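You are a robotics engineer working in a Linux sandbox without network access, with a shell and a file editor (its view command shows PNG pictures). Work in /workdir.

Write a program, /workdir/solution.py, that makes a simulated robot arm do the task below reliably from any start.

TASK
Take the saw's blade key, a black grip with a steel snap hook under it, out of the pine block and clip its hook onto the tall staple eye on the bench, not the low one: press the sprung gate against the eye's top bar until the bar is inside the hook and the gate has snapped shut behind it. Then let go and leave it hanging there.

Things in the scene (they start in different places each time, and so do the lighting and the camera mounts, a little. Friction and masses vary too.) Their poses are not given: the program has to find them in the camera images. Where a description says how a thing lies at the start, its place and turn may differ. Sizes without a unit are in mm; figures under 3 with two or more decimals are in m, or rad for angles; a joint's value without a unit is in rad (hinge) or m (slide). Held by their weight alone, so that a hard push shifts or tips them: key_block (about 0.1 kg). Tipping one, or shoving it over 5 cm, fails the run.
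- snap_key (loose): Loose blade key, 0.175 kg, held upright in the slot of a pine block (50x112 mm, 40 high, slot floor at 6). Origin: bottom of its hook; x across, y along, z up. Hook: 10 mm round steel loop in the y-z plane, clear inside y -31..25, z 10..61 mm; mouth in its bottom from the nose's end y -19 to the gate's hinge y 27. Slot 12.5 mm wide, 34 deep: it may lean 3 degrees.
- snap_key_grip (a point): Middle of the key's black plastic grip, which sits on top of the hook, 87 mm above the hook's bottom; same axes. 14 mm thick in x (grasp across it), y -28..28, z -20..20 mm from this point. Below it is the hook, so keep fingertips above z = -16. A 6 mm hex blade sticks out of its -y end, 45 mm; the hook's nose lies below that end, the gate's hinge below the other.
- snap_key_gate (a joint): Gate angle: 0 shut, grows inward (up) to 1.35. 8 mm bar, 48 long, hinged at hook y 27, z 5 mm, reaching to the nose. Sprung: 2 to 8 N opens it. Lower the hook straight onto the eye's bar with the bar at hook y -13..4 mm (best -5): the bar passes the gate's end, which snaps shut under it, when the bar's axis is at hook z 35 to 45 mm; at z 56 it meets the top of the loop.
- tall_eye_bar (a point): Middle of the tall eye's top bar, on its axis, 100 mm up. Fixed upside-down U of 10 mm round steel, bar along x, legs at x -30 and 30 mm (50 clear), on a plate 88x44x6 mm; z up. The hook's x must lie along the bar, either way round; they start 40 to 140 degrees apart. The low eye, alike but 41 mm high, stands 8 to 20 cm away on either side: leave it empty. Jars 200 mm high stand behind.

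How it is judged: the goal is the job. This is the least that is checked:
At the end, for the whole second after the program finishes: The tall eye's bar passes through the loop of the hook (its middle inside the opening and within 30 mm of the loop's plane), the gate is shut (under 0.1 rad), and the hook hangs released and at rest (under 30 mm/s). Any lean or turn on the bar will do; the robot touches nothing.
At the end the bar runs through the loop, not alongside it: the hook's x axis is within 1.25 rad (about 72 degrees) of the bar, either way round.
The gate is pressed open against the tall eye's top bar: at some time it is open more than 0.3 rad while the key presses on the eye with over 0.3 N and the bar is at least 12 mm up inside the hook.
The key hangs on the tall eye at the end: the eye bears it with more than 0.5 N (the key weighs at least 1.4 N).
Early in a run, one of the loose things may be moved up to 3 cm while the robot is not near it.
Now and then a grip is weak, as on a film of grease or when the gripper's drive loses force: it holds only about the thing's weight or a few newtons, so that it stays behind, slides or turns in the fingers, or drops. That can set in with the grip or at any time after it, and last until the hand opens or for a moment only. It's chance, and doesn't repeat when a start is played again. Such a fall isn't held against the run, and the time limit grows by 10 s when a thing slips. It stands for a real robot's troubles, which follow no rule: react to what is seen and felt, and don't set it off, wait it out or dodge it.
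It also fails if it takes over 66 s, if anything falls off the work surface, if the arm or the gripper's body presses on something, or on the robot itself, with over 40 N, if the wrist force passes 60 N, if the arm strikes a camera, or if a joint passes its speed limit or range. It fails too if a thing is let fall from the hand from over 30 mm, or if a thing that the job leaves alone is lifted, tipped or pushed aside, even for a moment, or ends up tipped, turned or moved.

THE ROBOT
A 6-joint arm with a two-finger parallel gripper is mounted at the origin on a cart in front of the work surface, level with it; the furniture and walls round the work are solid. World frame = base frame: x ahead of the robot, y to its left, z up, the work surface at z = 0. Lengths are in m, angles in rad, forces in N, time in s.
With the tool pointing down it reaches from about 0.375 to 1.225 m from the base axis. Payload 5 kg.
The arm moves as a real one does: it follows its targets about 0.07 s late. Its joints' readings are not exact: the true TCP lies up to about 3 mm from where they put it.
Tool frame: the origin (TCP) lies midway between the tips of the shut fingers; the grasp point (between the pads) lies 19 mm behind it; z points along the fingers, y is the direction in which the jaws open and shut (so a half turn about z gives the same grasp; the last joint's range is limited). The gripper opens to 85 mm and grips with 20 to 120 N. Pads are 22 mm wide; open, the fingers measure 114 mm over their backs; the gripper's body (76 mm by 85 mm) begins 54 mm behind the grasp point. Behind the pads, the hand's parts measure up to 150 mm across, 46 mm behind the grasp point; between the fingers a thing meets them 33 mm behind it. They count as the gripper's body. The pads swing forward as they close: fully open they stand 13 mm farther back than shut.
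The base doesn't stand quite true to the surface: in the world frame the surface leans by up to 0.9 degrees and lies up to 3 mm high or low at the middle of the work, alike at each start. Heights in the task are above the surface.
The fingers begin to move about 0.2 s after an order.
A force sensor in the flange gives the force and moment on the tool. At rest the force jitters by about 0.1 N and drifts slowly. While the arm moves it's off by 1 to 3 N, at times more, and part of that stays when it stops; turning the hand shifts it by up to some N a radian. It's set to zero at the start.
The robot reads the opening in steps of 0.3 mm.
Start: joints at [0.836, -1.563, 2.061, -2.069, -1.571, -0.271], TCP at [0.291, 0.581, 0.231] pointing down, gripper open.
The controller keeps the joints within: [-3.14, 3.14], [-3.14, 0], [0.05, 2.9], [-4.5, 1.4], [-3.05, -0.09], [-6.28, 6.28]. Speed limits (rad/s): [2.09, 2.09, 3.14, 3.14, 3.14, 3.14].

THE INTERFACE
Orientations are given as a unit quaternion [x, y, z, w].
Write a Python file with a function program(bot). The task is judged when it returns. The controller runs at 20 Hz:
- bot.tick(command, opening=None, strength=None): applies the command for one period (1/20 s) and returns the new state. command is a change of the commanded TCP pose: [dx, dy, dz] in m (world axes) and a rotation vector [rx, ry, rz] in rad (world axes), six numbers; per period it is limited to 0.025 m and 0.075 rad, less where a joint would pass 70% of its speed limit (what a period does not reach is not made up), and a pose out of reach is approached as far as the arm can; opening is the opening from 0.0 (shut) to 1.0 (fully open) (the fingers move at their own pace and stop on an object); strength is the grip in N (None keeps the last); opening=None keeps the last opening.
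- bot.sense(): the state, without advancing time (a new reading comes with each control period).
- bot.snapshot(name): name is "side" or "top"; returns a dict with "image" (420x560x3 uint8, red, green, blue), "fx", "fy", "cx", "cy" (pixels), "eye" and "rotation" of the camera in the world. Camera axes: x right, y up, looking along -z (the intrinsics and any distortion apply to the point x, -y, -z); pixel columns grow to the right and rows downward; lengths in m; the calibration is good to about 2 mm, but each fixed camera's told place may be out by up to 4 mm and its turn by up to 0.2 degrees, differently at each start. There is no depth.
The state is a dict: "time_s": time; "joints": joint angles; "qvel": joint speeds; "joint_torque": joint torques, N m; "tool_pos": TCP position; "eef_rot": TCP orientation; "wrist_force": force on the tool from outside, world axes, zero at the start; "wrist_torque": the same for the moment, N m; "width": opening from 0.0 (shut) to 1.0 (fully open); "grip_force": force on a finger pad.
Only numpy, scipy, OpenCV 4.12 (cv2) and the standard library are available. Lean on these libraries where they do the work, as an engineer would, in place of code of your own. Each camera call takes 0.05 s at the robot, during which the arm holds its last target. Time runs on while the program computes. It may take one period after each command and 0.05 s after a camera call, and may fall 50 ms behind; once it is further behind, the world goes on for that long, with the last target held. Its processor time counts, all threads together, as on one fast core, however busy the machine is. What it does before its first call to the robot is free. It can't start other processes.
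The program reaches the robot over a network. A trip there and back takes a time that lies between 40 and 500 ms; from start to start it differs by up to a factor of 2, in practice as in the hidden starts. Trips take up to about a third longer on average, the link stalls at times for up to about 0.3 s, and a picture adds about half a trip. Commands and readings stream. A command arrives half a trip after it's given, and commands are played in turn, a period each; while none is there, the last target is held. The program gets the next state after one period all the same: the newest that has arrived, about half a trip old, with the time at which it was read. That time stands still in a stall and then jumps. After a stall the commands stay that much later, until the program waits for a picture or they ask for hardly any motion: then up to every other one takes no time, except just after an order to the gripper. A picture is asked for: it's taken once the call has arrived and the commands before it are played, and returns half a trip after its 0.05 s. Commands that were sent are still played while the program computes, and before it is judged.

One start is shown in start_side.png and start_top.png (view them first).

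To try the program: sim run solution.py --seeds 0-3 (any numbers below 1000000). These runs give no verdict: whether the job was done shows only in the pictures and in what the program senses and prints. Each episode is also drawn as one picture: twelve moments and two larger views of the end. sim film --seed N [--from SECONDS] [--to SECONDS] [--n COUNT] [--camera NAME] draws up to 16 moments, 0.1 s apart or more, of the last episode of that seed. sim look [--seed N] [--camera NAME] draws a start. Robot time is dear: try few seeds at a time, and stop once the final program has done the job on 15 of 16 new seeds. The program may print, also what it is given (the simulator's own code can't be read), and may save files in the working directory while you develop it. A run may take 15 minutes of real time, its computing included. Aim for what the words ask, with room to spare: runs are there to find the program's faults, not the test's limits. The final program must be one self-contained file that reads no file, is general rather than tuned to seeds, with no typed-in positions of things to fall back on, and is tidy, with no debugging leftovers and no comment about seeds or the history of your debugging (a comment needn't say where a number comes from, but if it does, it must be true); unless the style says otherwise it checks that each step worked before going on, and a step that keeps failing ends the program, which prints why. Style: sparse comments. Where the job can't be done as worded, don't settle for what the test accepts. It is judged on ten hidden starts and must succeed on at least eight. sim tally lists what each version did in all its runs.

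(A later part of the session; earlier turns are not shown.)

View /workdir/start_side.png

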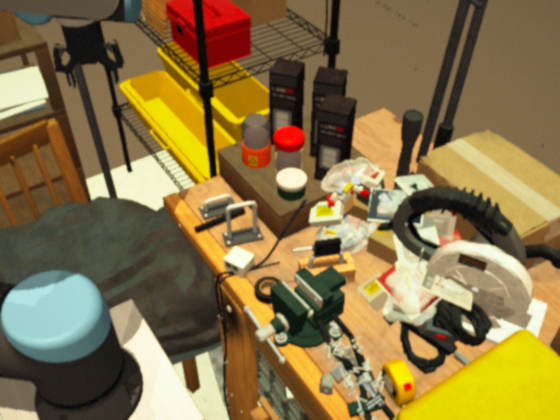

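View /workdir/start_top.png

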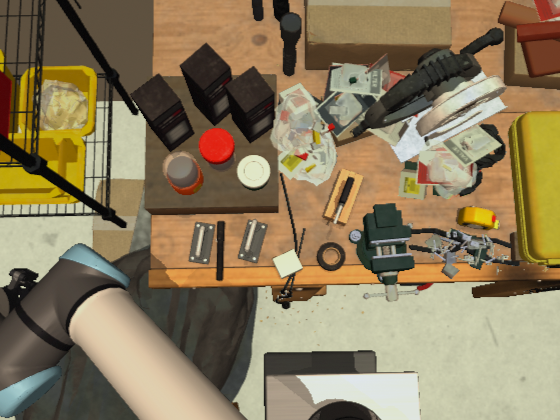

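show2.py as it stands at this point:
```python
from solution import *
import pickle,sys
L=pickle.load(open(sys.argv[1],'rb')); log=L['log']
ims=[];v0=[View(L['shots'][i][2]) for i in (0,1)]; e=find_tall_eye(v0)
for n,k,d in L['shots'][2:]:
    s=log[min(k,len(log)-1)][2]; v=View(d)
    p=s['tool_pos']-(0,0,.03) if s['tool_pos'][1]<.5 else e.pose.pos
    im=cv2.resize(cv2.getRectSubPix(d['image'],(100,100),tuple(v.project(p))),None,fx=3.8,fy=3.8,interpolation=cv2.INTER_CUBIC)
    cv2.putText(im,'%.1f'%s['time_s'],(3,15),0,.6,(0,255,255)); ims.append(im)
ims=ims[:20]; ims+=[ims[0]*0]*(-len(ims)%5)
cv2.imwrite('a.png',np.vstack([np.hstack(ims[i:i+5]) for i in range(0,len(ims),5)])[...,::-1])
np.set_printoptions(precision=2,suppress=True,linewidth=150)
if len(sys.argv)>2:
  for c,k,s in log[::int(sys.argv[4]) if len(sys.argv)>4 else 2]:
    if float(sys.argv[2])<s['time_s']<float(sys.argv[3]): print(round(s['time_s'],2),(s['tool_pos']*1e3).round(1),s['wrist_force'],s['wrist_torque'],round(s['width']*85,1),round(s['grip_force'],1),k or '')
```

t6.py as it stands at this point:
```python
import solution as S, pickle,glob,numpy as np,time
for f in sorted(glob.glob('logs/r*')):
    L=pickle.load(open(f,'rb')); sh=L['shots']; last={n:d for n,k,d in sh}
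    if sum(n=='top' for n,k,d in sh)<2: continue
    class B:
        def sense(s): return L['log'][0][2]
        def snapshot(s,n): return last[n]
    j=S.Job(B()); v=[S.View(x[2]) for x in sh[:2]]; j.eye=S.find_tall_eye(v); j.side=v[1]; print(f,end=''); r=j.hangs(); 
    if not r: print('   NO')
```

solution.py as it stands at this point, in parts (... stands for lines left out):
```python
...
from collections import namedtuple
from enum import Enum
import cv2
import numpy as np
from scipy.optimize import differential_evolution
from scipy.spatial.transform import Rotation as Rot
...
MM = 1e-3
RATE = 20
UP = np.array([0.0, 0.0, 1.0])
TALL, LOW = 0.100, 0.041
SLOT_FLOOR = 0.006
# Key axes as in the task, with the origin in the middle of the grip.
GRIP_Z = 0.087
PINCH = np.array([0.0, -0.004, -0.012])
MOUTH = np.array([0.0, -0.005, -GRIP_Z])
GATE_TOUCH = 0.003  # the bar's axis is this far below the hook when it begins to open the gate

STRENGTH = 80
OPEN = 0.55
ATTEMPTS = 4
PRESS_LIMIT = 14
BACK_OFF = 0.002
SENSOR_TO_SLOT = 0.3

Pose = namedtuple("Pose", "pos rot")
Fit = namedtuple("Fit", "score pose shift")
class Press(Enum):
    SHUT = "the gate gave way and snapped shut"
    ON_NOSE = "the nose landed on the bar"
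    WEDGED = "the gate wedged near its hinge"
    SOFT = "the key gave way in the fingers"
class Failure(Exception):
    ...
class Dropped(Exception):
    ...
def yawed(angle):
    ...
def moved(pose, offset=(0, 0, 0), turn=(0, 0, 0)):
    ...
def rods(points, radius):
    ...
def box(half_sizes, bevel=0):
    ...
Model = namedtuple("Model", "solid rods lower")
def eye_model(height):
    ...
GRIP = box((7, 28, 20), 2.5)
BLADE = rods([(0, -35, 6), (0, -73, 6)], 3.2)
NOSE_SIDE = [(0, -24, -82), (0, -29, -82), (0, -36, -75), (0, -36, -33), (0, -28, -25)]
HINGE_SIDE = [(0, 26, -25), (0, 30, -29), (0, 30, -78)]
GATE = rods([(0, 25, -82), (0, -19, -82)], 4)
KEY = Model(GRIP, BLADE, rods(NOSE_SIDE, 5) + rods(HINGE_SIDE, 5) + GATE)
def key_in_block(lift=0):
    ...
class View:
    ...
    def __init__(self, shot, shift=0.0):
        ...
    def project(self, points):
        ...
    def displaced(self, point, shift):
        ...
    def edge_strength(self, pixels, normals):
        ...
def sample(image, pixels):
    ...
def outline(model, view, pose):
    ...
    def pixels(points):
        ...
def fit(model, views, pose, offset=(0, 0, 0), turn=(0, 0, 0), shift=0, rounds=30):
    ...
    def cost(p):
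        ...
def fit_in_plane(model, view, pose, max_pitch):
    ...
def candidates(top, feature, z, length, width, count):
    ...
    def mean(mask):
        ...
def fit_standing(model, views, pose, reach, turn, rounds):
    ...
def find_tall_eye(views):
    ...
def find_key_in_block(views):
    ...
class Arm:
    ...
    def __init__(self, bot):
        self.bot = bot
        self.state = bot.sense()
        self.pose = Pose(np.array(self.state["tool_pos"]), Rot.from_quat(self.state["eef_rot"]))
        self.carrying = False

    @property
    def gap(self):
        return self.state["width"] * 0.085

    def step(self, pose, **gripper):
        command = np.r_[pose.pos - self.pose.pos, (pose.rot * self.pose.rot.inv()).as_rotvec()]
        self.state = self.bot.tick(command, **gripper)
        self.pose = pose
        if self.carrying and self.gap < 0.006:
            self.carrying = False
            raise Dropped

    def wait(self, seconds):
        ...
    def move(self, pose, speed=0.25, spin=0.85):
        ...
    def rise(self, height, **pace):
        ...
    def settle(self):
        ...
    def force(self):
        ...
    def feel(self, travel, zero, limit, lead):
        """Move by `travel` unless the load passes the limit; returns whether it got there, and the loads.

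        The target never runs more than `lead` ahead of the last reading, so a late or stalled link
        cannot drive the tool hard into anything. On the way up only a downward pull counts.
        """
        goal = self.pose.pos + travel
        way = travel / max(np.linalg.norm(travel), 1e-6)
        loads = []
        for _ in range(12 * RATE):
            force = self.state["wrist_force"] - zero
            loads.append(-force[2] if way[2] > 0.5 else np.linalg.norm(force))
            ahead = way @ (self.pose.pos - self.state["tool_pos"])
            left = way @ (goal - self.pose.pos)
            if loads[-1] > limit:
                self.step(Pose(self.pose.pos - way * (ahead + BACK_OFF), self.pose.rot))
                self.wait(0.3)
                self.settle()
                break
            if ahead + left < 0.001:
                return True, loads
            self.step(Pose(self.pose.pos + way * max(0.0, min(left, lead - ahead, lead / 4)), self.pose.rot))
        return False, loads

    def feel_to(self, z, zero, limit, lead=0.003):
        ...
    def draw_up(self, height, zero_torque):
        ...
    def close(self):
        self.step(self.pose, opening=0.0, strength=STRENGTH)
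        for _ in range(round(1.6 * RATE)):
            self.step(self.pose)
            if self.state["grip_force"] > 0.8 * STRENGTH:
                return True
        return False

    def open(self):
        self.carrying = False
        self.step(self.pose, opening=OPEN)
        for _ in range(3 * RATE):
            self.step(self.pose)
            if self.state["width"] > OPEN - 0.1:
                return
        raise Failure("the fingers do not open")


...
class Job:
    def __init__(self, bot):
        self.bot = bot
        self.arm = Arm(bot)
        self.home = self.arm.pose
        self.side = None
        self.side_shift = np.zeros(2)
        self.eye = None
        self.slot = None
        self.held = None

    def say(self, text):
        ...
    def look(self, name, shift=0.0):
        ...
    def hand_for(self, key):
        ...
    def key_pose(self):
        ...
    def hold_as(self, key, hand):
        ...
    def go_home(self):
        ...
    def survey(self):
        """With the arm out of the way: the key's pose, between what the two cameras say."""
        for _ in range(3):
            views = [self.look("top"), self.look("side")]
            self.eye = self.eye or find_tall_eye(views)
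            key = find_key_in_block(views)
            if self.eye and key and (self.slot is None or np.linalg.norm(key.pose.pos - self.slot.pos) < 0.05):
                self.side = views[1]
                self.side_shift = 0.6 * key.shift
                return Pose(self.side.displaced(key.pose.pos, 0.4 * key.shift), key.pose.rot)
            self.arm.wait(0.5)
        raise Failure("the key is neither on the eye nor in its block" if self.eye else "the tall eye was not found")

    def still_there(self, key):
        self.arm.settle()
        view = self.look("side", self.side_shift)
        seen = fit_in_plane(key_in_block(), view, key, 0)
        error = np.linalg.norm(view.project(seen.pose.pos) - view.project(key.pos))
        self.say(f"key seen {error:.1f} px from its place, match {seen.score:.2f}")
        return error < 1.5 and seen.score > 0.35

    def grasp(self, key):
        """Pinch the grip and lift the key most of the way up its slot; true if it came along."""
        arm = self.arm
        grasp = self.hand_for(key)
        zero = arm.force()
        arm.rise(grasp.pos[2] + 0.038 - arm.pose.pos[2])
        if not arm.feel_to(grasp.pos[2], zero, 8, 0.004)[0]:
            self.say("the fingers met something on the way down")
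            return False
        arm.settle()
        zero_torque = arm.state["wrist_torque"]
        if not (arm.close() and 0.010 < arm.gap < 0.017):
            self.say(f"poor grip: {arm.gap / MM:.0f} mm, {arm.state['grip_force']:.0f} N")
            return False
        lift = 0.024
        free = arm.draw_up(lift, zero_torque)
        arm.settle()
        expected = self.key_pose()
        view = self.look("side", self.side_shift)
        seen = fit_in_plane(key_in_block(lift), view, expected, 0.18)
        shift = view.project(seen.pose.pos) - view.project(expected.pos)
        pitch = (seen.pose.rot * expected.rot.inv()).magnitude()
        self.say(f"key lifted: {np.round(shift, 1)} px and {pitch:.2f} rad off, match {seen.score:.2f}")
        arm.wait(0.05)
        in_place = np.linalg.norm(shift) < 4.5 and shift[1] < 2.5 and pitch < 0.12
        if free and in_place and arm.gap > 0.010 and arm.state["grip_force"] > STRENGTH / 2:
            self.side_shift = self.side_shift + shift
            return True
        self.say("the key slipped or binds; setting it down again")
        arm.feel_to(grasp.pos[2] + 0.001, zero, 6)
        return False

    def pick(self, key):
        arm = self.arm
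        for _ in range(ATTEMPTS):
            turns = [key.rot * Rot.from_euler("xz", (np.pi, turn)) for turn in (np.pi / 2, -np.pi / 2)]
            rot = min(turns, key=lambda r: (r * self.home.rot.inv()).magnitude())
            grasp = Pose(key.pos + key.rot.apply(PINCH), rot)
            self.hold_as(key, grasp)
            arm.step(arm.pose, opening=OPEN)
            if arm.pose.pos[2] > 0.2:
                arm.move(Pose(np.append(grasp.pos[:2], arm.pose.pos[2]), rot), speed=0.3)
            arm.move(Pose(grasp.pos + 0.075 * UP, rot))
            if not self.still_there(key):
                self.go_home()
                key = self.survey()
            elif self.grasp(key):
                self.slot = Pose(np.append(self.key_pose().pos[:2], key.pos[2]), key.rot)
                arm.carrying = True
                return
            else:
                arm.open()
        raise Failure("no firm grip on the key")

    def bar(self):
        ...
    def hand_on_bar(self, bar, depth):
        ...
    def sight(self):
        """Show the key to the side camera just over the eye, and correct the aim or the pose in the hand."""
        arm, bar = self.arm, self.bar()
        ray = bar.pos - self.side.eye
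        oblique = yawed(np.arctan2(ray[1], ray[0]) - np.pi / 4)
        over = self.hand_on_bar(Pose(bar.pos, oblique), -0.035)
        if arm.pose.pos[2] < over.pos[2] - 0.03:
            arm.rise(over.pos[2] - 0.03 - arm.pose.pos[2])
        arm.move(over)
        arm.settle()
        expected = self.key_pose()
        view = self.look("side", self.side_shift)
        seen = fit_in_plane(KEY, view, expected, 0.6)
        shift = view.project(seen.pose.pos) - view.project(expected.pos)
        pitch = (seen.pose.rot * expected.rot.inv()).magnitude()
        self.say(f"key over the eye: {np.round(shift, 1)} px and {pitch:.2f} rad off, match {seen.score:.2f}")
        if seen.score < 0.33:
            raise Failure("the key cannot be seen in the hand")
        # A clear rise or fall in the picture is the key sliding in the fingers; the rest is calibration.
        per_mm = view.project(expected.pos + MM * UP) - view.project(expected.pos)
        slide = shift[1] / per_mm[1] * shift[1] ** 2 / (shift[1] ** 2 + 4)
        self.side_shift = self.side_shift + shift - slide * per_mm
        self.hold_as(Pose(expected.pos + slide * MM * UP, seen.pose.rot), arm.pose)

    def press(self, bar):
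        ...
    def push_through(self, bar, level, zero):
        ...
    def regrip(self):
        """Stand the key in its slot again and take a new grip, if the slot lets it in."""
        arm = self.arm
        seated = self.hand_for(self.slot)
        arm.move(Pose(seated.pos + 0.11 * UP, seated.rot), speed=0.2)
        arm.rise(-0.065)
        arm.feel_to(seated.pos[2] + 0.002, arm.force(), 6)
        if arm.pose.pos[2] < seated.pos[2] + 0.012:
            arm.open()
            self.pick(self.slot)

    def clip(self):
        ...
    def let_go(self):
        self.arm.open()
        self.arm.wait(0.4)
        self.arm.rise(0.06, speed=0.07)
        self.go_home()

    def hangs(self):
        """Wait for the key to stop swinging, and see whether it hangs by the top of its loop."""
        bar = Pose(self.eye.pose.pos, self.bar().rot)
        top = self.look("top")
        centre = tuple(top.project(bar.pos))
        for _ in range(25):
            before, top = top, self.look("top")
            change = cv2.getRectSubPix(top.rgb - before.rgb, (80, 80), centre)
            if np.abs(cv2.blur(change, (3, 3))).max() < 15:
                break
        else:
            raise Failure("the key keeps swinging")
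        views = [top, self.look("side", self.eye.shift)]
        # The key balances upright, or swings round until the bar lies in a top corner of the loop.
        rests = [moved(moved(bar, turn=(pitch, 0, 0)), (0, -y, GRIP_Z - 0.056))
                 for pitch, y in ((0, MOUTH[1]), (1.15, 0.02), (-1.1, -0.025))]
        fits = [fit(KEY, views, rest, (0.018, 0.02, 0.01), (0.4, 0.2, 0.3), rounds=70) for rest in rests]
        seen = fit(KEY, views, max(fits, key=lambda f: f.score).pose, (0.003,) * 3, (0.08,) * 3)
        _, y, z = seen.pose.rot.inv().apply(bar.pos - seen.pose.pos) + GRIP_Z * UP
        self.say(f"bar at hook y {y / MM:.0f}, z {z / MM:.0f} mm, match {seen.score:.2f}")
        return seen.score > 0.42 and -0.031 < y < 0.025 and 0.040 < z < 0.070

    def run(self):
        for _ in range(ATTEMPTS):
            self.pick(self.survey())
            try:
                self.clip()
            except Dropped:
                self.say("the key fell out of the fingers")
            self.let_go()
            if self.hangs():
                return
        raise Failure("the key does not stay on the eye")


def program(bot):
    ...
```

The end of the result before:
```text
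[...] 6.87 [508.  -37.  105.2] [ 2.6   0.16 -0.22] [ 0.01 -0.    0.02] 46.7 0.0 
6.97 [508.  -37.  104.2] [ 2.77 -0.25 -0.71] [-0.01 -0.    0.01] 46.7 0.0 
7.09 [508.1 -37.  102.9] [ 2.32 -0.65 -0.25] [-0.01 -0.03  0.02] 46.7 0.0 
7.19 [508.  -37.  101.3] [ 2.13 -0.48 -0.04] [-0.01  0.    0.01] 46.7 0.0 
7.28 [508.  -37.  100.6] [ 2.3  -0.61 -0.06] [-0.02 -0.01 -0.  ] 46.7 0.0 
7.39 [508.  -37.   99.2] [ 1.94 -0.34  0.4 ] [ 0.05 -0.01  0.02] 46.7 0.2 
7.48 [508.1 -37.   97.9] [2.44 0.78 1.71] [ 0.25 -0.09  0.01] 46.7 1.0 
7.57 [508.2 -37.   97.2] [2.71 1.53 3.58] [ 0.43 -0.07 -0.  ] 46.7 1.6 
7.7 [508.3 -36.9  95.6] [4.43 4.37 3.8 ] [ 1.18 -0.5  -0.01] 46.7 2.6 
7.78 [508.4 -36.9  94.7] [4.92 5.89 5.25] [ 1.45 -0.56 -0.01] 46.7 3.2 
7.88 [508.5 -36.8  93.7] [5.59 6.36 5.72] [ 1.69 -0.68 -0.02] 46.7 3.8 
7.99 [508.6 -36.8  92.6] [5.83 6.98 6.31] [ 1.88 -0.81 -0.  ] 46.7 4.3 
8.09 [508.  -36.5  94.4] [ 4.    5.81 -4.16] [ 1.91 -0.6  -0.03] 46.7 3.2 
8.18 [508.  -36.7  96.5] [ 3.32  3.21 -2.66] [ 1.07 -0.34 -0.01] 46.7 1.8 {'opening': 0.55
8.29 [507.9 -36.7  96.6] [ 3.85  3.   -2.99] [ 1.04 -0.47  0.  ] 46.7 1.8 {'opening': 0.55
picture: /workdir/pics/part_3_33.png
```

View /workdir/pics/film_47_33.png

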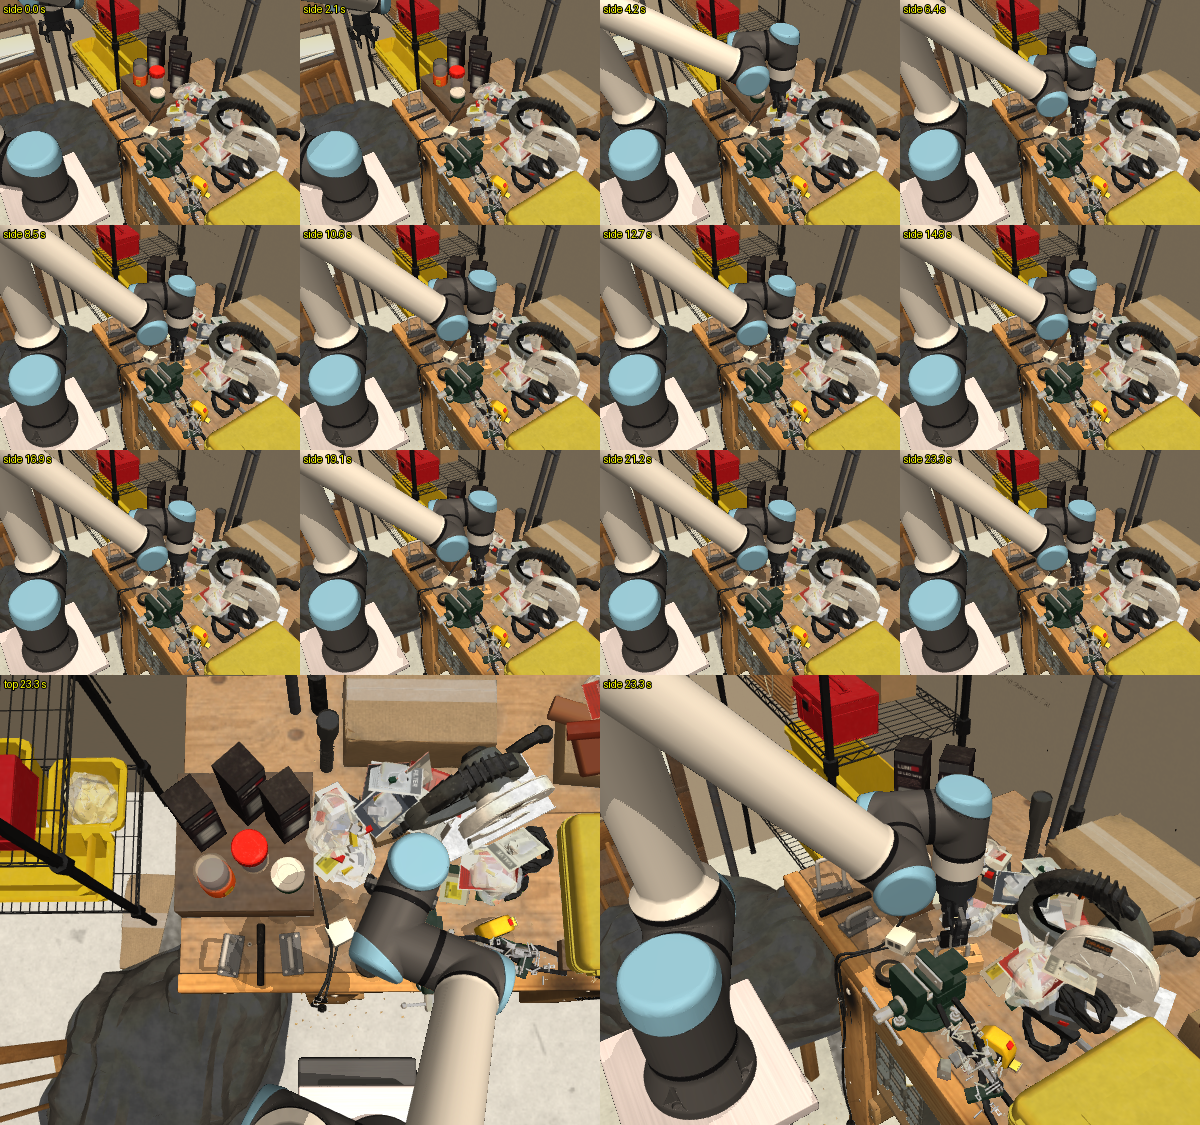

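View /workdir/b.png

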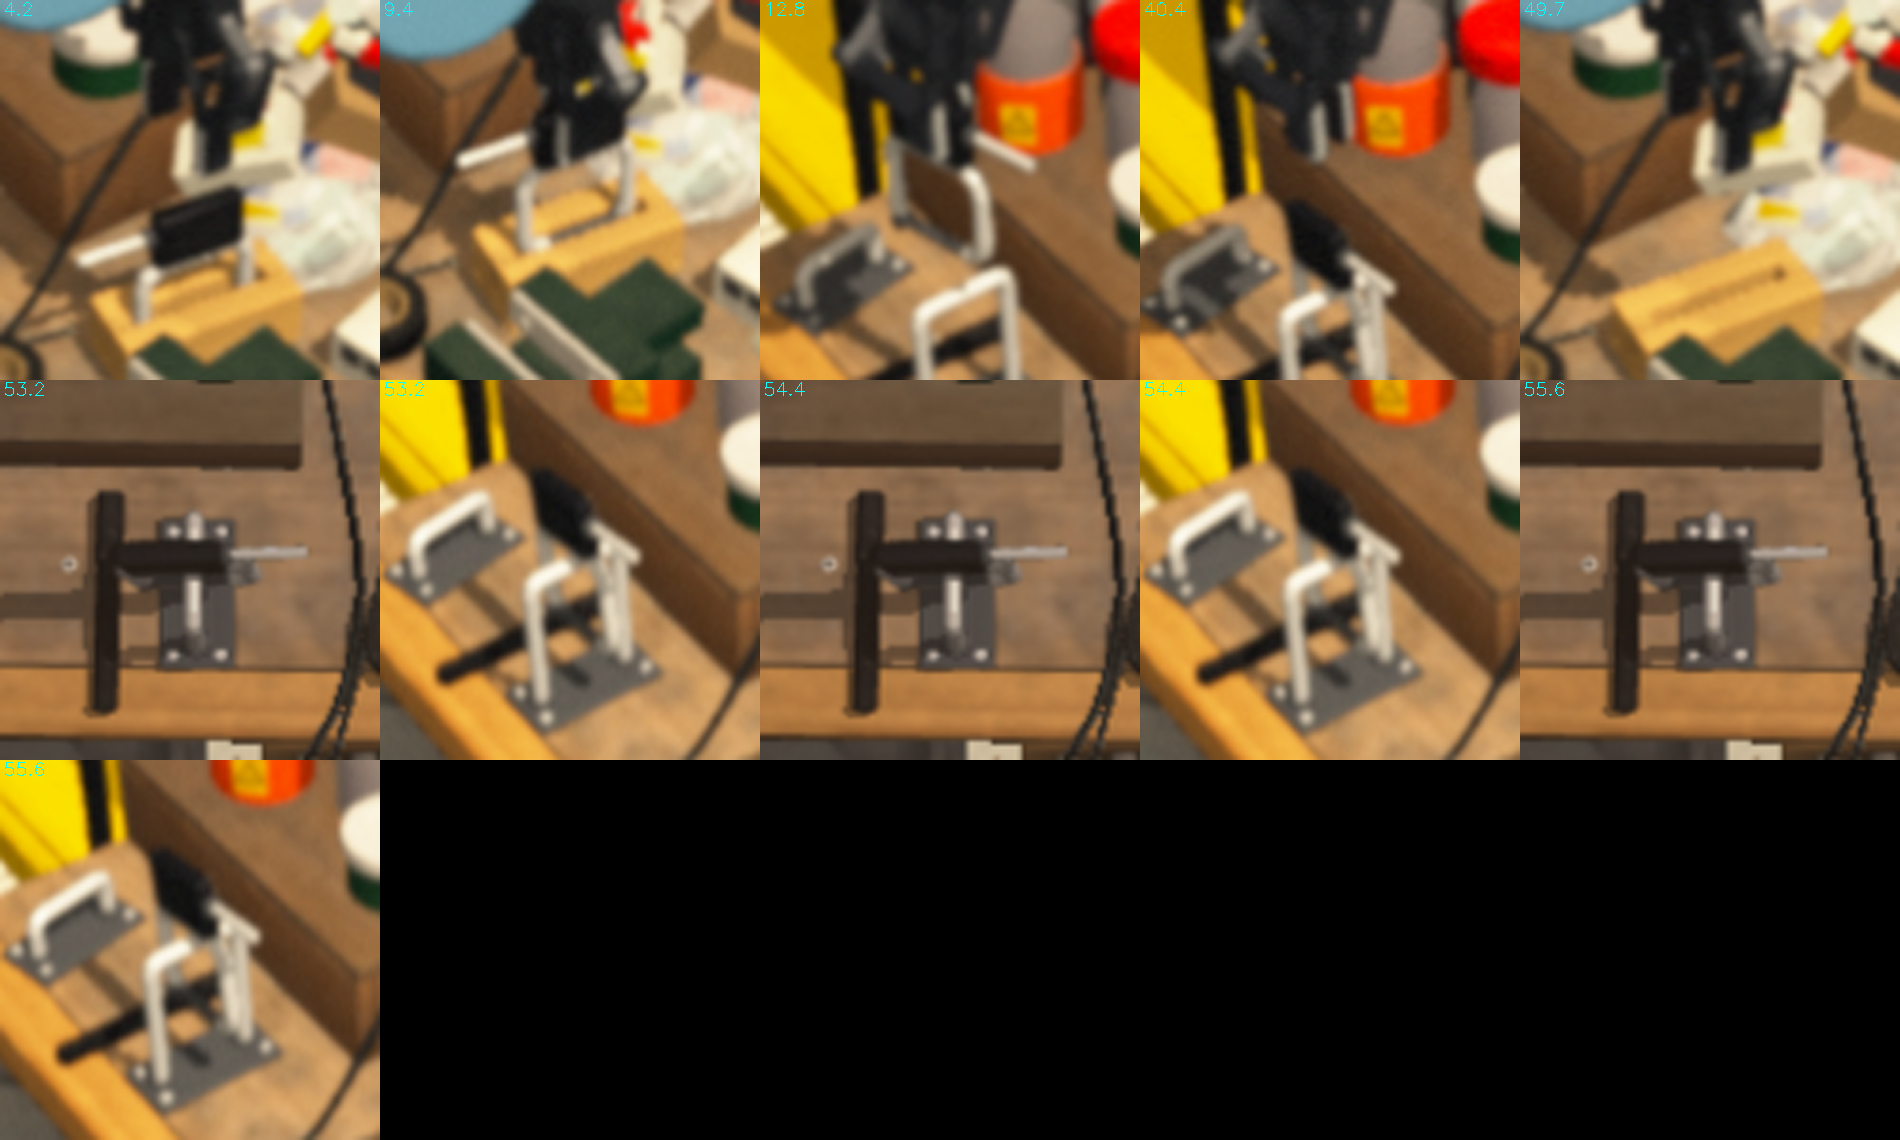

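```bash
cd /workdir; python3 - <<'E'
s=open('solution.py').read()
def rep(a,b):
    global s
    assert s.count(a)==1,a
    s=s.replace(a,b)
def between(a,b,new):
    global s
    i=s.index(a); j=s.index(b,i); s=s[:i]+new+s[j:]
rep("OPEN = 0.55\n","NARROW, WIDE = 0.38, 0.55  # narrow at the block, which can stand close to other things\n")
rep('''    def open(self):
        self.carrying = False
        self.step(self.pose, opening=OPEN)''','''    def open(self, opening):
        self.carrying = False
        self.step(self.pose, opening=opening)''')
rep('> OPEN - 0.1','> opening - 0.05')
rep("arm.step(arm.pose, opening=OPEN)","arm.step(arm.pose, opening=NARROW)")
rep("self.arm.open()","self.arm.open(WIDE)")
s=s.replace(" arm.open()"," arm.open(NARROW)")
rep("        self.carrying = False\n\n    @property","        self.carrying = False\n        self.last_push = np.zeros(3)\n\n    @property")
rep("            if loads[-1] > limit:\n","            if loads[-1] > limit:\n                self.last_push = force\n")
between("    def grasp(","        zero_torque =",'''    def straddle(self, key, zero):
        """Bring the open fingers down over the grip, sidestepping whatever they brush against."""
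        arm = self.arm
        z = self.hand_for(key).pos[2]
        arm.rise(z + 0.038 - arm.pose.pos[2])
        for _ in range(ATTEMPTS):
            if arm.feel_to(z, zero, 6, 0.004)[0]:
                arm.settle()
                across = key.rot.inv().apply(self.key_pose().pos - key.pos)[0]
                self.hold_as(moved(key, (across, 0, 0)), Pose(np.append(arm.pose.pos[:2], z), arm.pose.rot))
                return True
            sideways = arm.last_push * (1, 1, 0)
            self.say(f"the fingers met something, pushing {np.round(arm.last_push)} N")
            if np.linalg.norm(sideways) < 1.5:
                break
            arm.feel(0.003 * sideways / np.linalg.norm(sideways), zero, PRESS_LIMIT, 0.003)
        return False

    def grasp(self, key):
        """Pinch the grip and lift the key most of the way up its slot; true if it came along."""
        arm = self.arm
        zero = arm.force()
        if not self.straddle(key, zero):
            return False
        seated = arm.pose.pos[2]
''')
rep("arm.feel_to(grasp.pos[2] + 0.001, zero, 6)","arm.feel_to(seated + 0.001, zero, 6)")
open('solution.py','w').write(s)
E
cat solution.py rec_tail.py > dev.py;  (cat solution.py; echo NARROW=0.55; cat rec_tail.py) > dev_d.py; sim run dev.py --seeds 33,7,32 | grep -v drawn & sim run dev_d.py --seeds 33 > o.txt; wait; cat o.txt; sim tally | tail -3
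```

```text
seed 33: ran (28.35 s, 1.17 s of it while the program computed)
  peaks (forces smoothed over 0.04 s; joint_speed as a share of its limit): {'wrist_N': 9.44, 'joint_speed': 0.49}
  printed:
      4.4 s: key seen 0.2 px from its place, match 0.53
     10.3 s: key lifted: [-0.2 -0.5] px and 0.03 rad off, match 0.48
     14.2 s: key over the eye: [-2.2  0.4] px and 0.03 rad off, match 0.55
     21.9 s: pressed 50 mm: the gate gave way and snapped shut
     25.7 s: bar at hook y -8, z 58 mm, match 0.53
     25.7 s: the key hangs on the tall eye
    logs/r106368bb.pkl
seed 7: ran (29.57 s, 0.94 s of it while the program computed)
  peaks (forces smoothed over 0.04 s; joint_speed as a share of its limit): {'wrist_N': 7.51, 'joint_speed': 0.48}
  printed:
      4.5 s: key seen 0.3 px from its place, match 0.48
     10.8 s: key lifted: [-0.2 -0.5] px and 0.00 rad off, match 0.46
     14.7 s: key over the eye: [-1.7  0.3] px and 0.02 rad off, match 0.56
     23.2 s: pressed 50 mm: the gate gave way and snapped shut
     26.9 s: bar at hook y -7, z 57 mm, match 0.58
     26.9 s: the key hangs on the tall eye
    logs/r975815.pkl
seed 32: ran (30.35 s, 0.99 s of it while the program computed)
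  peaks (forces smoothed over 0.04 s; joint_speed as a share of its limit): {'wrist_N': 6.94, 'joint_speed': 0.47}
  printed:
      4.4 s: key seen 0.5 px from its place, match 0.55
     11.6 s: key lifted: [-2.3 -1.9] px and 0.01 rad off, match 0.41
     15.0 s: key over the eye: [-0.7  0.3] px and 0.00 rad off, match 0.49
     23.4 s: pressed 50 mm: the gate gave way and snapped shut
     27.5 s: bar at hook y -6, z 55 mm, match 0.54
     27.5 s: the key hangs on the tall eye
    logs/r966513b.pkl
3 run
seed 33: ran (29.5 s, 0.93 s of it while the program computed)
  peaks (forces smoothed over 0.04 s; joint_speed as a share of its limit): {'wrist_N': 9.87, 'joint_speed': 0.49}
  printed:
      4.2 s: key seen 0.1 px from its place, match 0.53
      7.8 s: the fingers met something, pushing [2. 5. 3.] N
     11.6 s: key lifted: [-0.2 -0.4] px and 0.04 rad off, match 0.47
     15.5 s: key over the eye: [-2.   0.2] px and 0.03 rad off, match 0.56
     23.2 s: pressed 50 mm: the gate gave way and snapped shut
     27.0 s: bar at hook y -10, z 59 mm, match 0.53
     27.0 s: the key hangs on the tall eye
    logs/r106368b.pkl
seed 33 drawn, picture: /workdir/pics/film_48_33.png
1 run
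version 20, dev.py: 3 runs, on seeds 7,32-33; peak wrist force 9 N, highest fall 3 mm, largest shift of a thing to be left alone 5 mm
version 21, dev_d.py: 1 runs, on seeds 33; peak wrist force 10 N, highest fall 1 mm, largest shift of a thing to be left alone 1 mm
The program as it stands hasn't run.
```

```bash
cd /workdir; python3 show2.py logs/r106368bb.pkl 7.2 9.2 3 | cut -c1-90; python3 - <<'E'
s=open('solution.py').read()
def rep(a,b):
    global s
    assert s.count(a)==1,a
    s=s.replace(a,b)
rep('''        self.say(f"key seen {error:.1f} px from its place, match {seen.score:.2f}")\n''','')
rep('''            if not self.still_there(key):
''','''            if not self.still_there(key):
                self.say("the key has moved; looking again")
''')
rep('''        expected = self.key_pose()
        view = self.look("side", self.side_shift)
        seen = fit_in_plane(key_in_block(lift), view, expected, 0.18)
        shift = view.project(seen.pose.pos) - view.project(expected.pos)
        pitch = (seen.pose.rot * expected.rot.inv()).magnitude()
        self.say(f"key lifted: {np.round(shift, 1)} px and {pitch:.2f} rad off, match {seen.score:.2f}")
''','''        seen, shift, pitch = self.spot(key_in_block(lift), self.key_pose(), 0.18)
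''')
rep("seen, shift, pitch = self.spot(key_in_block(lift)","_, shift, pitch = self.spot(key_in_block(lift)")
rep('''        free = arm.draw_up(lift, zero_torque)
        arm.settle()
''','''        free = arm.draw_up(lift, zero_torque)
''')
rep('''    def still_there(self, key):
        self.arm.settle()
        view = self.look("side", self.side_shift)
        seen = fit_in_plane(key_in_block(), view, key, 0)
        error = np.linalg.norm(view.project(seen.pose.pos) - view.project(key.pos))
        return error < 1.5 and seen.score > 0.35
''','''    def spot(self, model, expected, max_pitch):
        """The key in the side view: its fit, and its pixel shift and turn from where it was expected."""
        self.arm.settle()
        view = self.look("side", self.side_shift)
        seen = fit_in_plane(model, view, expected, max_pitch)
        shift = view.project(seen.pose.pos) - view.project(expected.pos)
        return seen, shift, (seen.pose.rot * expected.rot.inv()).magnitude()

    def still_there(self, key):
        seen, shift, _ = self.spot(key_in_block(), key, 0)
        return np.linalg.norm(shift) < 1.6 and seen.score > 0.35
''')
rep('''        arm.settle()
        expected = self.key_pose()
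        view = self.look("side", self.side_shift)
        seen = fit_in_plane(KEY, view, expected, 0.6)
        shift = view.project(seen.pose.pos) - view.project(expected.pos)
        pitch = (seen.pose.rot * expected.rot.inv()).magnitude()
        self.say(f"key over the eye: {np.round(shift, 1)} px and {pitch:.2f} rad off, match {seen.score:.2f}")
''','''        expected = self.key_pose()
        seen, shift, pitch = self.spot(KEY, expected, 0.6)
        arm.wait(0.05)
''')
rep("per_mm = view.project(expected.pos + MM * UP) - view.project(expected.pos)","per_mm = self.side.project(expected.pos + MM * UP) - self.side.project(expected.pos)")
rep('''        self.side_shift = self.side_shift + shift - slide''','''        if abs(slide) > 4 or pitch > 0.12:
            self.say(f"the key has slid {abs(slide):.0f} mm and turned {pitch:.2f} rad in the fingers")
        self.side_shift = self.side_shift + shift - slide''')
rep('''f"bar at hook y {y / MM:.0f}, z {z / MM:.0f} mm, match {seen.score:.2f}"''','''f"best match {seen.score:.2f}, with the bar at hook y {y / MM:.0f}, z {z / MM:.0f} mm"''')
rep('''"the key is neither on the eye nor in its block" if''','''"the key is not standing in its block" if''')
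rep('''            if self.hangs():
                return
''','''            if self.hangs():
                return
            self.say("the key is not on the eye")
''')
rep('''        self.bot = bot
        self.arm = Arm(bot)
        self.home = self.arm.pose
        self.side = None
        self.side_shift = np.zeros(2)
        self.eye = None
        self.slot = None
        self.held = None
''','''        self.bot = bot
        self.arm = Arm(bot)
        self.home = self.arm.pose
        self.side = None  # the side view as calibrated
        self.side_shift = np.zeros(2)  # its pixel error against the robot's frame
        self.eye = None
        self.slot = None  # the key's pose when seated in the block
        self.held = None  # the key's pose in the tool frame
''')
open('solution.py','w').write(s)
E
awk 'length>120' solution.py; sed -n '/^class Arm/,$p' solution.py; python3 -c "import solution"
```

```text
7.25 [508.  -37.   99.9] [ 2.41 -0.5   0.31] [-0.01 -0.01  0.02] 32.2 0.0 
7.41 [508.  -37.   97.9] [ 2.03 -0.55  0.37] [-0.01 -0.01  0.03] 32.2 0.0 
7.56 [508.  -37.   96.1] [ 2.1  -0.42 -0.  ] [-0.01 -0.    0.03] 32.2 0.0 
7.72 [508. -37.  94.] [ 2.34 -0.43  0.02] [-0.    0.    0.03] 32.2 0.0 
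7.85 [508.  -37.   92.4] [ 2.32 -0.58 -0.4 ] [-0.01 -0.    0.02] 32.2 0.0 
8.02 [508.  -37.   90.2] [ 2.25 -0.28 -0.14] [-0.01 -0.    0.02] 32.2 0.0 
8.15 [508.  -37.   88.6] [ 2.47 -0.19  0.14] [-0.02  0.01  0.02] 32.2 0.0 
8.32 [508.1 -37.   86.4] [ 2.2  -0.5   0.13] [-0.01 -0.02  0.02] 32.2 0.0 
8.46 [508.  -37.   84.7] [ 2.44 -0.37  0.53] [-0.01  0.    0.02] 32.2 0.0 
8.62 [508.  -37.   82.5] [ 2.43 -0.79  0.61] [-0.02 -0.02  0.02] 32.2 0.0 
8.77 [508. -37.  81.] [ 2.38 -0.77 -0.02] [-0.01  0.01  0.03] 32.2 0.0 
8.9 [508. -37.  81.] [ 2.54 -0.84 -0.09] [-0.02 -0.01  0.02] 32.2 0.0 
9.05 [508. -37.  81.] [ 2.5  -0.84 -0.07] [-0.01 -0.    0.02] 32.2 0.0 
class Arm:
    """Streams motion to the robot and keeps the commanded TCP pose."""

    def __init__(self, bot):
        self.bot = bot
        self.state = bot.sense()
        self.pose = Pose(np.array(self.state["tool_pos"]), Rot.from_quat(self.state["eef_rot"]))
        self.carrying = False
        self.last_push = np.zeros(3)

    @property
    def gap(self):
        return self.state["width"] * 0.085

    def step(self, pose, **gripper):
        command = np.r_[pose.pos - self.pose.pos, (pose.rot * self.pose.rot.inv()).as_rotvec()]
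        self.state = self.bot.tick(command, **gripper)
        self.pose = pose
        if self.carrying and self.gap < 0.006:
            self.carrying = False
            raise Dropped

    def wait(self, seconds):
        for _ in range(round(seconds * RATE)):
            self.step(self.pose)

    def move(self, pose, speed=0.25, spin=0.85):
        start = self.pose
        travel, turn = pose.pos - start.pos, (pose.rot * start.rot.inv()).as_rotvec()
        distance = np.linalg.norm(travel)
        seconds = max(distance / speed, np.linalg.norm(turn) / spin, np.sqrt(distance / 0.25), 0.2)
        for share in (1 - np.cos(np.linspace(0, np.pi, int(seconds * RATE) + 2)[1:])) / 2:
            self.step(Pose(start.pos + share * travel, Rot.from_rotvec(share * turn) * start.rot))

    def rise(self, height, **pace):
        self.move(Pose(self.pose.pos + height * UP, self.pose.rot), **pace)

    def settle(self):
        for _ in range(2 * RATE):
            lag = (Rot.from_quat(self.state["eef_rot"]) * self.pose.rot.inv()).magnitude()
            if np.linalg.norm(self.state["tool_pos"] - self.pose.pos) < 0.001 and lag < 0.01:
                return
            self.step(self.pose)
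        raise Failure("the arm does not reach its target")

    def force(self):
        """Mean wrist force at rest."""
        self.settle()
        readings = []
        for _ in range(4):
            self.step(self.pose)
            readings.append(self.state["wrist_force"])
        return np.mean(readings[1:], axis=0)

    def feel(self, travel, zero, limit, lead):
        """Move by `travel` unless the load passes the limit; returns whether it got there, and the loads.

        The target never runs more than `lead` ahead of the last reading, so a late or stalled link
        cannot drive the tool hard into anything. On the way up only a downward pull counts.
        """
        goal = self.pose.pos + travel
        way = travel / max(np.linalg.norm(travel), 1e-6)
        loads = []
        for _ in range(12 * RATE):
            force = self.state["wrist_force"] - zero
            loads.append(-force[2] if way[2] > 0.5 else np.linalg.norm(force))
            ahead = way @ (self.pose.pos - self.state["tool_pos"])
            left = way @ (goal - self.pose.pos)
            if loads[-1] > limit:
                self.last_push = force
                self.step(Pose(self.pose.pos - way * (ahead + BACK_OFF), self.pose.rot))
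                self.wait(0.3)
                self.settle()
                break
            if ahead + left < 0.001:
                return True, loads
            self.step(Pose(self.pose.pos + way * max(0.0, min(left, lead - ahead, lead / 4)), self.pose.rot))
        return False, loads

    def feel_to(self, z, zero, limit, lead=0.003):
        return self.feel((z - self.pose.pos[2]) * UP, zero, limit, lead)

    def draw_up(self, height, zero_torque):
        """Lift while giving way to sideways load, so that the key does not bind in its slot."""
        z = self.pose.pos[2] + height
        for _ in range(3 * RATE):
            push = np.cross(UP, self.state["wrist_torque"] - zero_torque) / SENSOR_TO_SLOT
            load = np.linalg.norm(push)
            give = push / load * 0.00025 if load > 0.3 else np.zeros(3)
            climb = min(0.0015 if load < 1.2 else 0.0002, z - self.pose.pos[2])
            self.step(Pose(self.pose.pos + give + climb * UP, self.pose.rot))
            if climb < 1e-6 and load < 1.2:
                return True
        return False

    def close(self):
        self.step(self.pose, opening=0.0, strength=STRENGTH)
        for _ in range(round(1.6 * RATE)):
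            self.step(self.pose)
            if self.state["grip_force"] > 0.8 * STRENGTH:
                return True
        return False

    def open(self, opening):
        self.carrying = False
        self.step(self.pose, opening=opening)
        for _ in range(3 * RATE):
            self.step(self.pose)
            if self.state["width"] > opening - 0.05:
                return
        raise Failure("the fingers do not open")


# ---------------------------------------------------------------- the job

class Job:
    def __init__(self, bot):
        self.bot = bot
        self.arm = Arm(bot)
        self.home = self.arm.pose
        self.side = None  # the side view as calibrated
        self.side_shift = np.zeros(2)  # its pixel error against the robot's frame
        self.eye = None
        self.slot = None  # the key's pose when seated in the block
        self.held = None  # the key's pose in the tool frame

    def say(self, text):
        print(f"{self.arm.state['time_s']:5.1f} s: {text}")

    def look(self, name, shift=0.0):
        return View(self.bot.snapshot(name), shift)

    def hand_for(self, key):
        """TCP pose that puts the held key at the given pose."""
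        rot = key.rot * self.held.rot.inv()
        return Pose(key.pos - rot.apply(self.held.pos), rot)

    def key_pose(self):
        return moved(self.arm.pose, self.held.pos, self.held.rot.as_rotvec())

    def hold_as(self, key, hand):
        self.held = Pose(hand.rot.inv().apply(key.pos - hand.pos), hand.rot.inv() * key.rot)

    def go_home(self):
        self.arm.rise(max(0.0, 0.22 - self.arm.pose.pos[2]))
        self.arm.move(self.home, speed=0.3)
        self.arm.settle()

    def survey(self):
        """With the arm out of the way: the key's pose, between what the two cameras say."""
        for _ in range(3):
            views = [self.look("top"), self.look("side")]
            self.eye = self.eye or find_tall_eye(views)
            key = find_key_in_block(views)
            if self.eye and key and (self.slot is None or np.linalg.norm(key.pose.pos - self.slot.pos) < 0.05):
                self.side = views[1]
                self.side_shift = 0.6 * key.shift
                return Pose(self.side.displaced(key.pose.pos, 0.4 * key.shift), key.pose.rot)
            self.arm.wait(0.5)
        raise Failure("the key is not standing in its block" if self.eye else "the tall eye was not found")

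    def spot(self, model, expected, max_pitch):
        """The key in the side view: its fit, and its pixel shift and turn from where it was expected."""
        self.arm.settle()
        view = self.look("side", self.side_shift)
        seen = fit_in_plane(model, view, expected, max_pitch)
        shift = view.project(seen.pose.pos) - view.project(expected.pos)
        return seen, shift, (seen.pose.rot * expected.rot.inv()).magnitude()

    def still_there(self, key):
        seen, shift, _ = self.spot(key_in_block(), key, 0)
        return np.linalg.norm(shift) < 1.6 and seen.score > 0.35

    def straddle(self, key, zero):
        """Bring the open fingers down over the grip, sidestepping whatever they brush against."""
        arm = self.arm
        z = self.hand_for(key).pos[2]
        arm.rise(z + 0.038 - arm.pose.pos[2])
        for _ in range(ATTEMPTS):
            if arm.feel_to(z, zero, 6, 0.004)[0]:
                arm.settle()
                across = key.rot.inv().apply(self.key_pose().pos - key.pos)[0]
                self.hold_as(moved(key, (across, 0, 0)), Pose(np.append(arm.pose.pos[:2], z), arm.pose.rot))
                return True
            sideways = arm.last_push * (1, 1, 0)
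            self.say(f"the fingers met something, pushing {np.round(arm.last_push)} N")
            if np.linalg.norm(sideways) < 1.5:
                break
            arm.feel(0.003 * sideways / np.linalg.norm(sideways), zero, PRESS_LIMIT, 0.003)
        return False

    def grasp(self, key):
        """Pinch the grip and lift the key most of the way up its slot; true if it came along."""
        arm = self.arm
        zero = arm.force()
        if not self.straddle(key, zero):
            return False
        seated = arm.pose.pos[2]
        zero_torque = arm.state["wrist_torque"]
        if not (arm.close() and 0.010 < arm.gap < 0.017):
            self.say(f"poor grip: {arm.gap / MM:.0f} mm, {arm.state['grip_force']:.0f} N")
            return False
        lift = 0.024
        free = arm.draw_up(lift, zero_torque)
        _, shift, pitch = self.spot(key_in_block(lift), self.key_pose(), 0.18)
        arm.wait(0.05)
        in_place = np.linalg.norm(shift) < 4.5 and shift[1] < 2.5 and pitch < 0.12
        if free and in_place and arm.gap > 0.010 and arm.state["grip_force"] > STRENGTH / 2:
            self.side_shift = self.side_shift + shift
            return True
        self.say("the key slipped or binds; setting it down again")
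        arm.feel_to(seated + 0.001, zero, 6)
        return False

    def pick(self, key):
        arm = self.arm
        for _ in range(ATTEMPTS):
            turns = [key.rot * Rot.from_euler("xz", (np.pi, turn)) for turn in (np.pi / 2, -np.pi / 2)]
            rot = min(turns, key=lambda r: (r * self.home.rot.inv()).magnitude())
            grasp = Pose(key.pos + key.rot.apply(PINCH), rot)
            self.hold_as(key, grasp)
            arm.step(arm.pose, opening=NARROW)
            if arm.pose.pos[2] > 0.2:
                arm.move(Pose(np.append(grasp.pos[:2], arm.pose.pos[2]), rot), speed=0.3)
            arm.move(Pose(grasp.pos + 0.075 * UP, rot))
            if not self.still_there(key):
                self.say("the key has moved; looking again")
                self.go_home()
                key = self.survey()
            elif self.grasp(key):
                self.slot = Pose(np.append(self.key_pose().pos[:2], key.pos[2]), key.rot)
                arm.carrying = True
                return
            else:
                arm.open(NARROW)
        raise Failure("no firm grip on the key")

    def bar(self):
        """The bar's pose in the robot's frame, turned so that the key's blade will point at the side camera."""
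        pos = self.side.displaced(self.eye.pose.pos, self.eye.shift - self.side_shift)
        rot = self.eye.pose.rot
        return Pose(pos, rot if rot.apply((0, 1, 0)) @ (pos - self.side.eye) > 0 else rot * yawed(np.pi))

    def hand_on_bar(self, bar, depth):
        """TCP pose that has the bar `depth` up from the bottom of the hook."""
        return self.hand_for(moved(bar, -MOUTH - depth * UP))

    def sight(self):
        """Show the key to the side camera just over the eye, and correct the aim or the pose in the hand."""
        arm, bar = self.arm, self.bar()
        ray = bar.pos - self.side.eye
        oblique = yawed(np.arctan2(ray[1], ray[0]) - np.pi / 4)
        over = self.hand_on_bar(Pose(bar.pos, oblique), -0.035)
        if arm.pose.pos[2] < over.pos[2] - 0.03:
            arm.rise(over.pos[2] - 0.03 - arm.pose.pos[2])
        arm.move(over)
        expected = self.key_pose()
        seen, shift, pitch = self.spot(KEY, expected, 0.6)
        arm.wait(0.05)
        if seen.score < 0.33:
            raise Failure("the key cannot be seen in the hand")
        # A clear rise or fall in the picture is the key sliding in the fingers; the rest is calibration.
        per_mm = self.side.project(expected.pos + MM * UP) - self.side.project(expected.pos)
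        slide = shift[1] / per_mm[1] * shift[1] ** 2 / (shift[1] ** 2 + 4)
        if abs(slide) > 4 or pitch > 0.12:
            self.say(f"the key has slid {abs(slide):.0f} mm and turned {pitch:.2f} rad in the fingers")
        self.side_shift = self.side_shift + shift - slide * per_mm
        self.hold_as(Pose(expected.pos + slide * MM * UP, seen.pose.rot), arm.pose)

    def press(self, bar):
        """Lower the hook onto the bar. Unless the outcome is SHUT, the key is lifted clear again."""
        arm = self.arm
        arm.move(self.hand_on_bar(bar, -0.013))
        zero = arm.force()
        level = self.hand_on_bar(bar, 0).pos[2]
        if not arm.feel_to(level - 0.006, zero, 2)[0]:
            level = arm.pose.pos[2] - BACK_OFF - GATE_TOUCH
        outcome = self.push_through(bar, level, zero)
        lowest = arm.pose.pos[2]
        self.say(f"pressed {(level - lowest) / MM:.0f} mm: {outcome.value}")
        if outcome is Press.SHUT or arm.feel_to(level + 0.015, zero, 7)[0]:
            return outcome
        self.say("the hook does not lift off, so the gate is shut under the bar")
        arm.feel_to(min(lowest, level - 0.050), zero, 8)
        return Press.SHUT

    def push_through(self, bar, level, zero):
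        """Follow the gate's resistance down to its snap; `level` is the TCP height at depth zero."""
        arm = self.arm
        if not arm.feel_to(level - 0.006, zero, PRESS_LIMIT)[0]:
            return Press.ON_NOSE
        free, loads = arm.feel_to(level - 0.028, zero, PRESS_LIMIT, 0.005)
        if not free:
            return Press.WEDGED
        if np.median(loads) < 1.3:
            return Press.SOFT
        slack = min(1.5, np.median(loads) / 2)
        # Past 50 mm is for a key that has slid up in the fingers, whose tips must stay above the bar.
        floor = bar.pos[2] + 0.009
        free, _ = arm.feel_to(max(level - 0.040, floor), zero, PRESS_LIMIT, 0.005)
        z = level - 0.050
        while free and arm.pose.pos[2] > floor + 0.001:
            free, loads = arm.feel_to(max(z, floor), zero, PRESS_LIMIT)
            eased = np.convolve(np.array(loads) < slack, np.ones(4)).max() == 4
            if (eased or np.linalg.norm(arm.force() - zero) < slack) and level - arm.pose.pos[2] > 0.040:
                return Press.SHUT
            z -= 0.003
        # No room to go deeper: the bar also clears the gate's end if it is brought over the nose.
        start = arm.pose.pos
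        arm.feel(bar.rot.apply((0, 0.020, 0)), zero, PRESS_LIMIT, 0.003)
        arm.feel(start - arm.pose.pos, zero, PRESS_LIMIT, 0.003)
        if np.linalg.norm(arm.force() - zero) < slack:
            return Press.SHUT
        return Press.SOFT if free else Press.WEDGED

    def regrip(self):
        """Stand the key in its slot again and take a new grip, if the slot lets it in."""
        arm = self.arm
        seated = self.hand_for(self.slot)
        arm.move(Pose(seated.pos + 0.11 * UP, seated.rot), speed=0.2)
        arm.rise(-0.065)
        arm.feel_to(seated.pos[2] + 0.002, arm.force(), 6)
        if arm.pose.pos[2] < seated.pos[2] + 0.012:
            arm.open(NARROW)
            self.pick(self.slot)

    def clip(self):
        bias = 0.0
        for _ in range(ATTEMPTS):
            self.sight()
            outcome = self.press(moved(self.bar(), (0, bias, 0)))
            if outcome is Press.SHUT:
                return
            if outcome is Press.SOFT:
                self.sight()
                self.regrip()
            else:
                bias += -0.007 if outcome is Press.ON_NOSE else 0.007
        raise Failure("the hook does not go onto the bar")

    def let_go(self):
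        self.arm.open(WIDE)
        self.arm.wait(0.4)
        self.arm.rise(0.06, speed=0.07)
        self.go_home()

    def hangs(self):
        """Wait for the key to stop swinging, and see whether it hangs by the top of its loop."""
        bar = Pose(self.eye.pose.pos, self.bar().rot)
        top = self.look("top")
        centre = tuple(top.project(bar.pos))
        for _ in range(25):
            before, top = top, self.look("top")
            change = cv2.getRectSubPix(top.rgb - before.rgb, (80, 80), centre)
            if np.abs(cv2.blur(change, (3, 3))).max() < 15:
                break
        else:
            raise Failure("the key keeps swinging")
        views = [top, self.look("side", self.eye.shift)]
        # The key balances upright, or swings round until the bar lies in a top corner of the loop.
        rests = [moved(moved(bar, turn=(pitch, 0, 0)), (0, -y, GRIP_Z - 0.056))
                 for pitch, y in ((0, MOUTH[1]), (1.15, 0.02), (-1.1, -0.025))]
        fits = [fit(KEY, views, rest, (0.018, 0.02, 0.01), (0.4, 0.2, 0.3), rounds=70) for rest in rests]
        seen = fit(KEY, views, max(fits, key=lambda f: f.score).pose, (0.003,) * 3, (0.08,) * 3)
        _, y, z = seen.pose.rot.inv().apply(bar.pos - seen.pose.pos) + GRIP_Z * UP
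        self.say(f"best match {seen.score:.2f}, with the bar at hook y {y / MM:.0f}, z {z / MM:.0f} mm")
        return seen.score > 0.42 and -0.031 < y < 0.025 and 0.040 < z < 0.070

    def run(self):
        for _ in range(ATTEMPTS):
            self.pick(self.survey())
            try:
                self.clip()
            except Dropped:
                self.say("the key fell out of the fingers")
            self.let_go()
            if self.hangs():
                return
            self.say("the key is not on the eye")
        raise Failure("the key does not stay on the eye")


def program(bot):
    job = Job(bot)
    try:
        job.run()
        job.say("the key hangs on the tall eye")
    except Failure as failure:
        job.say(f"stopped: {failure}")
```

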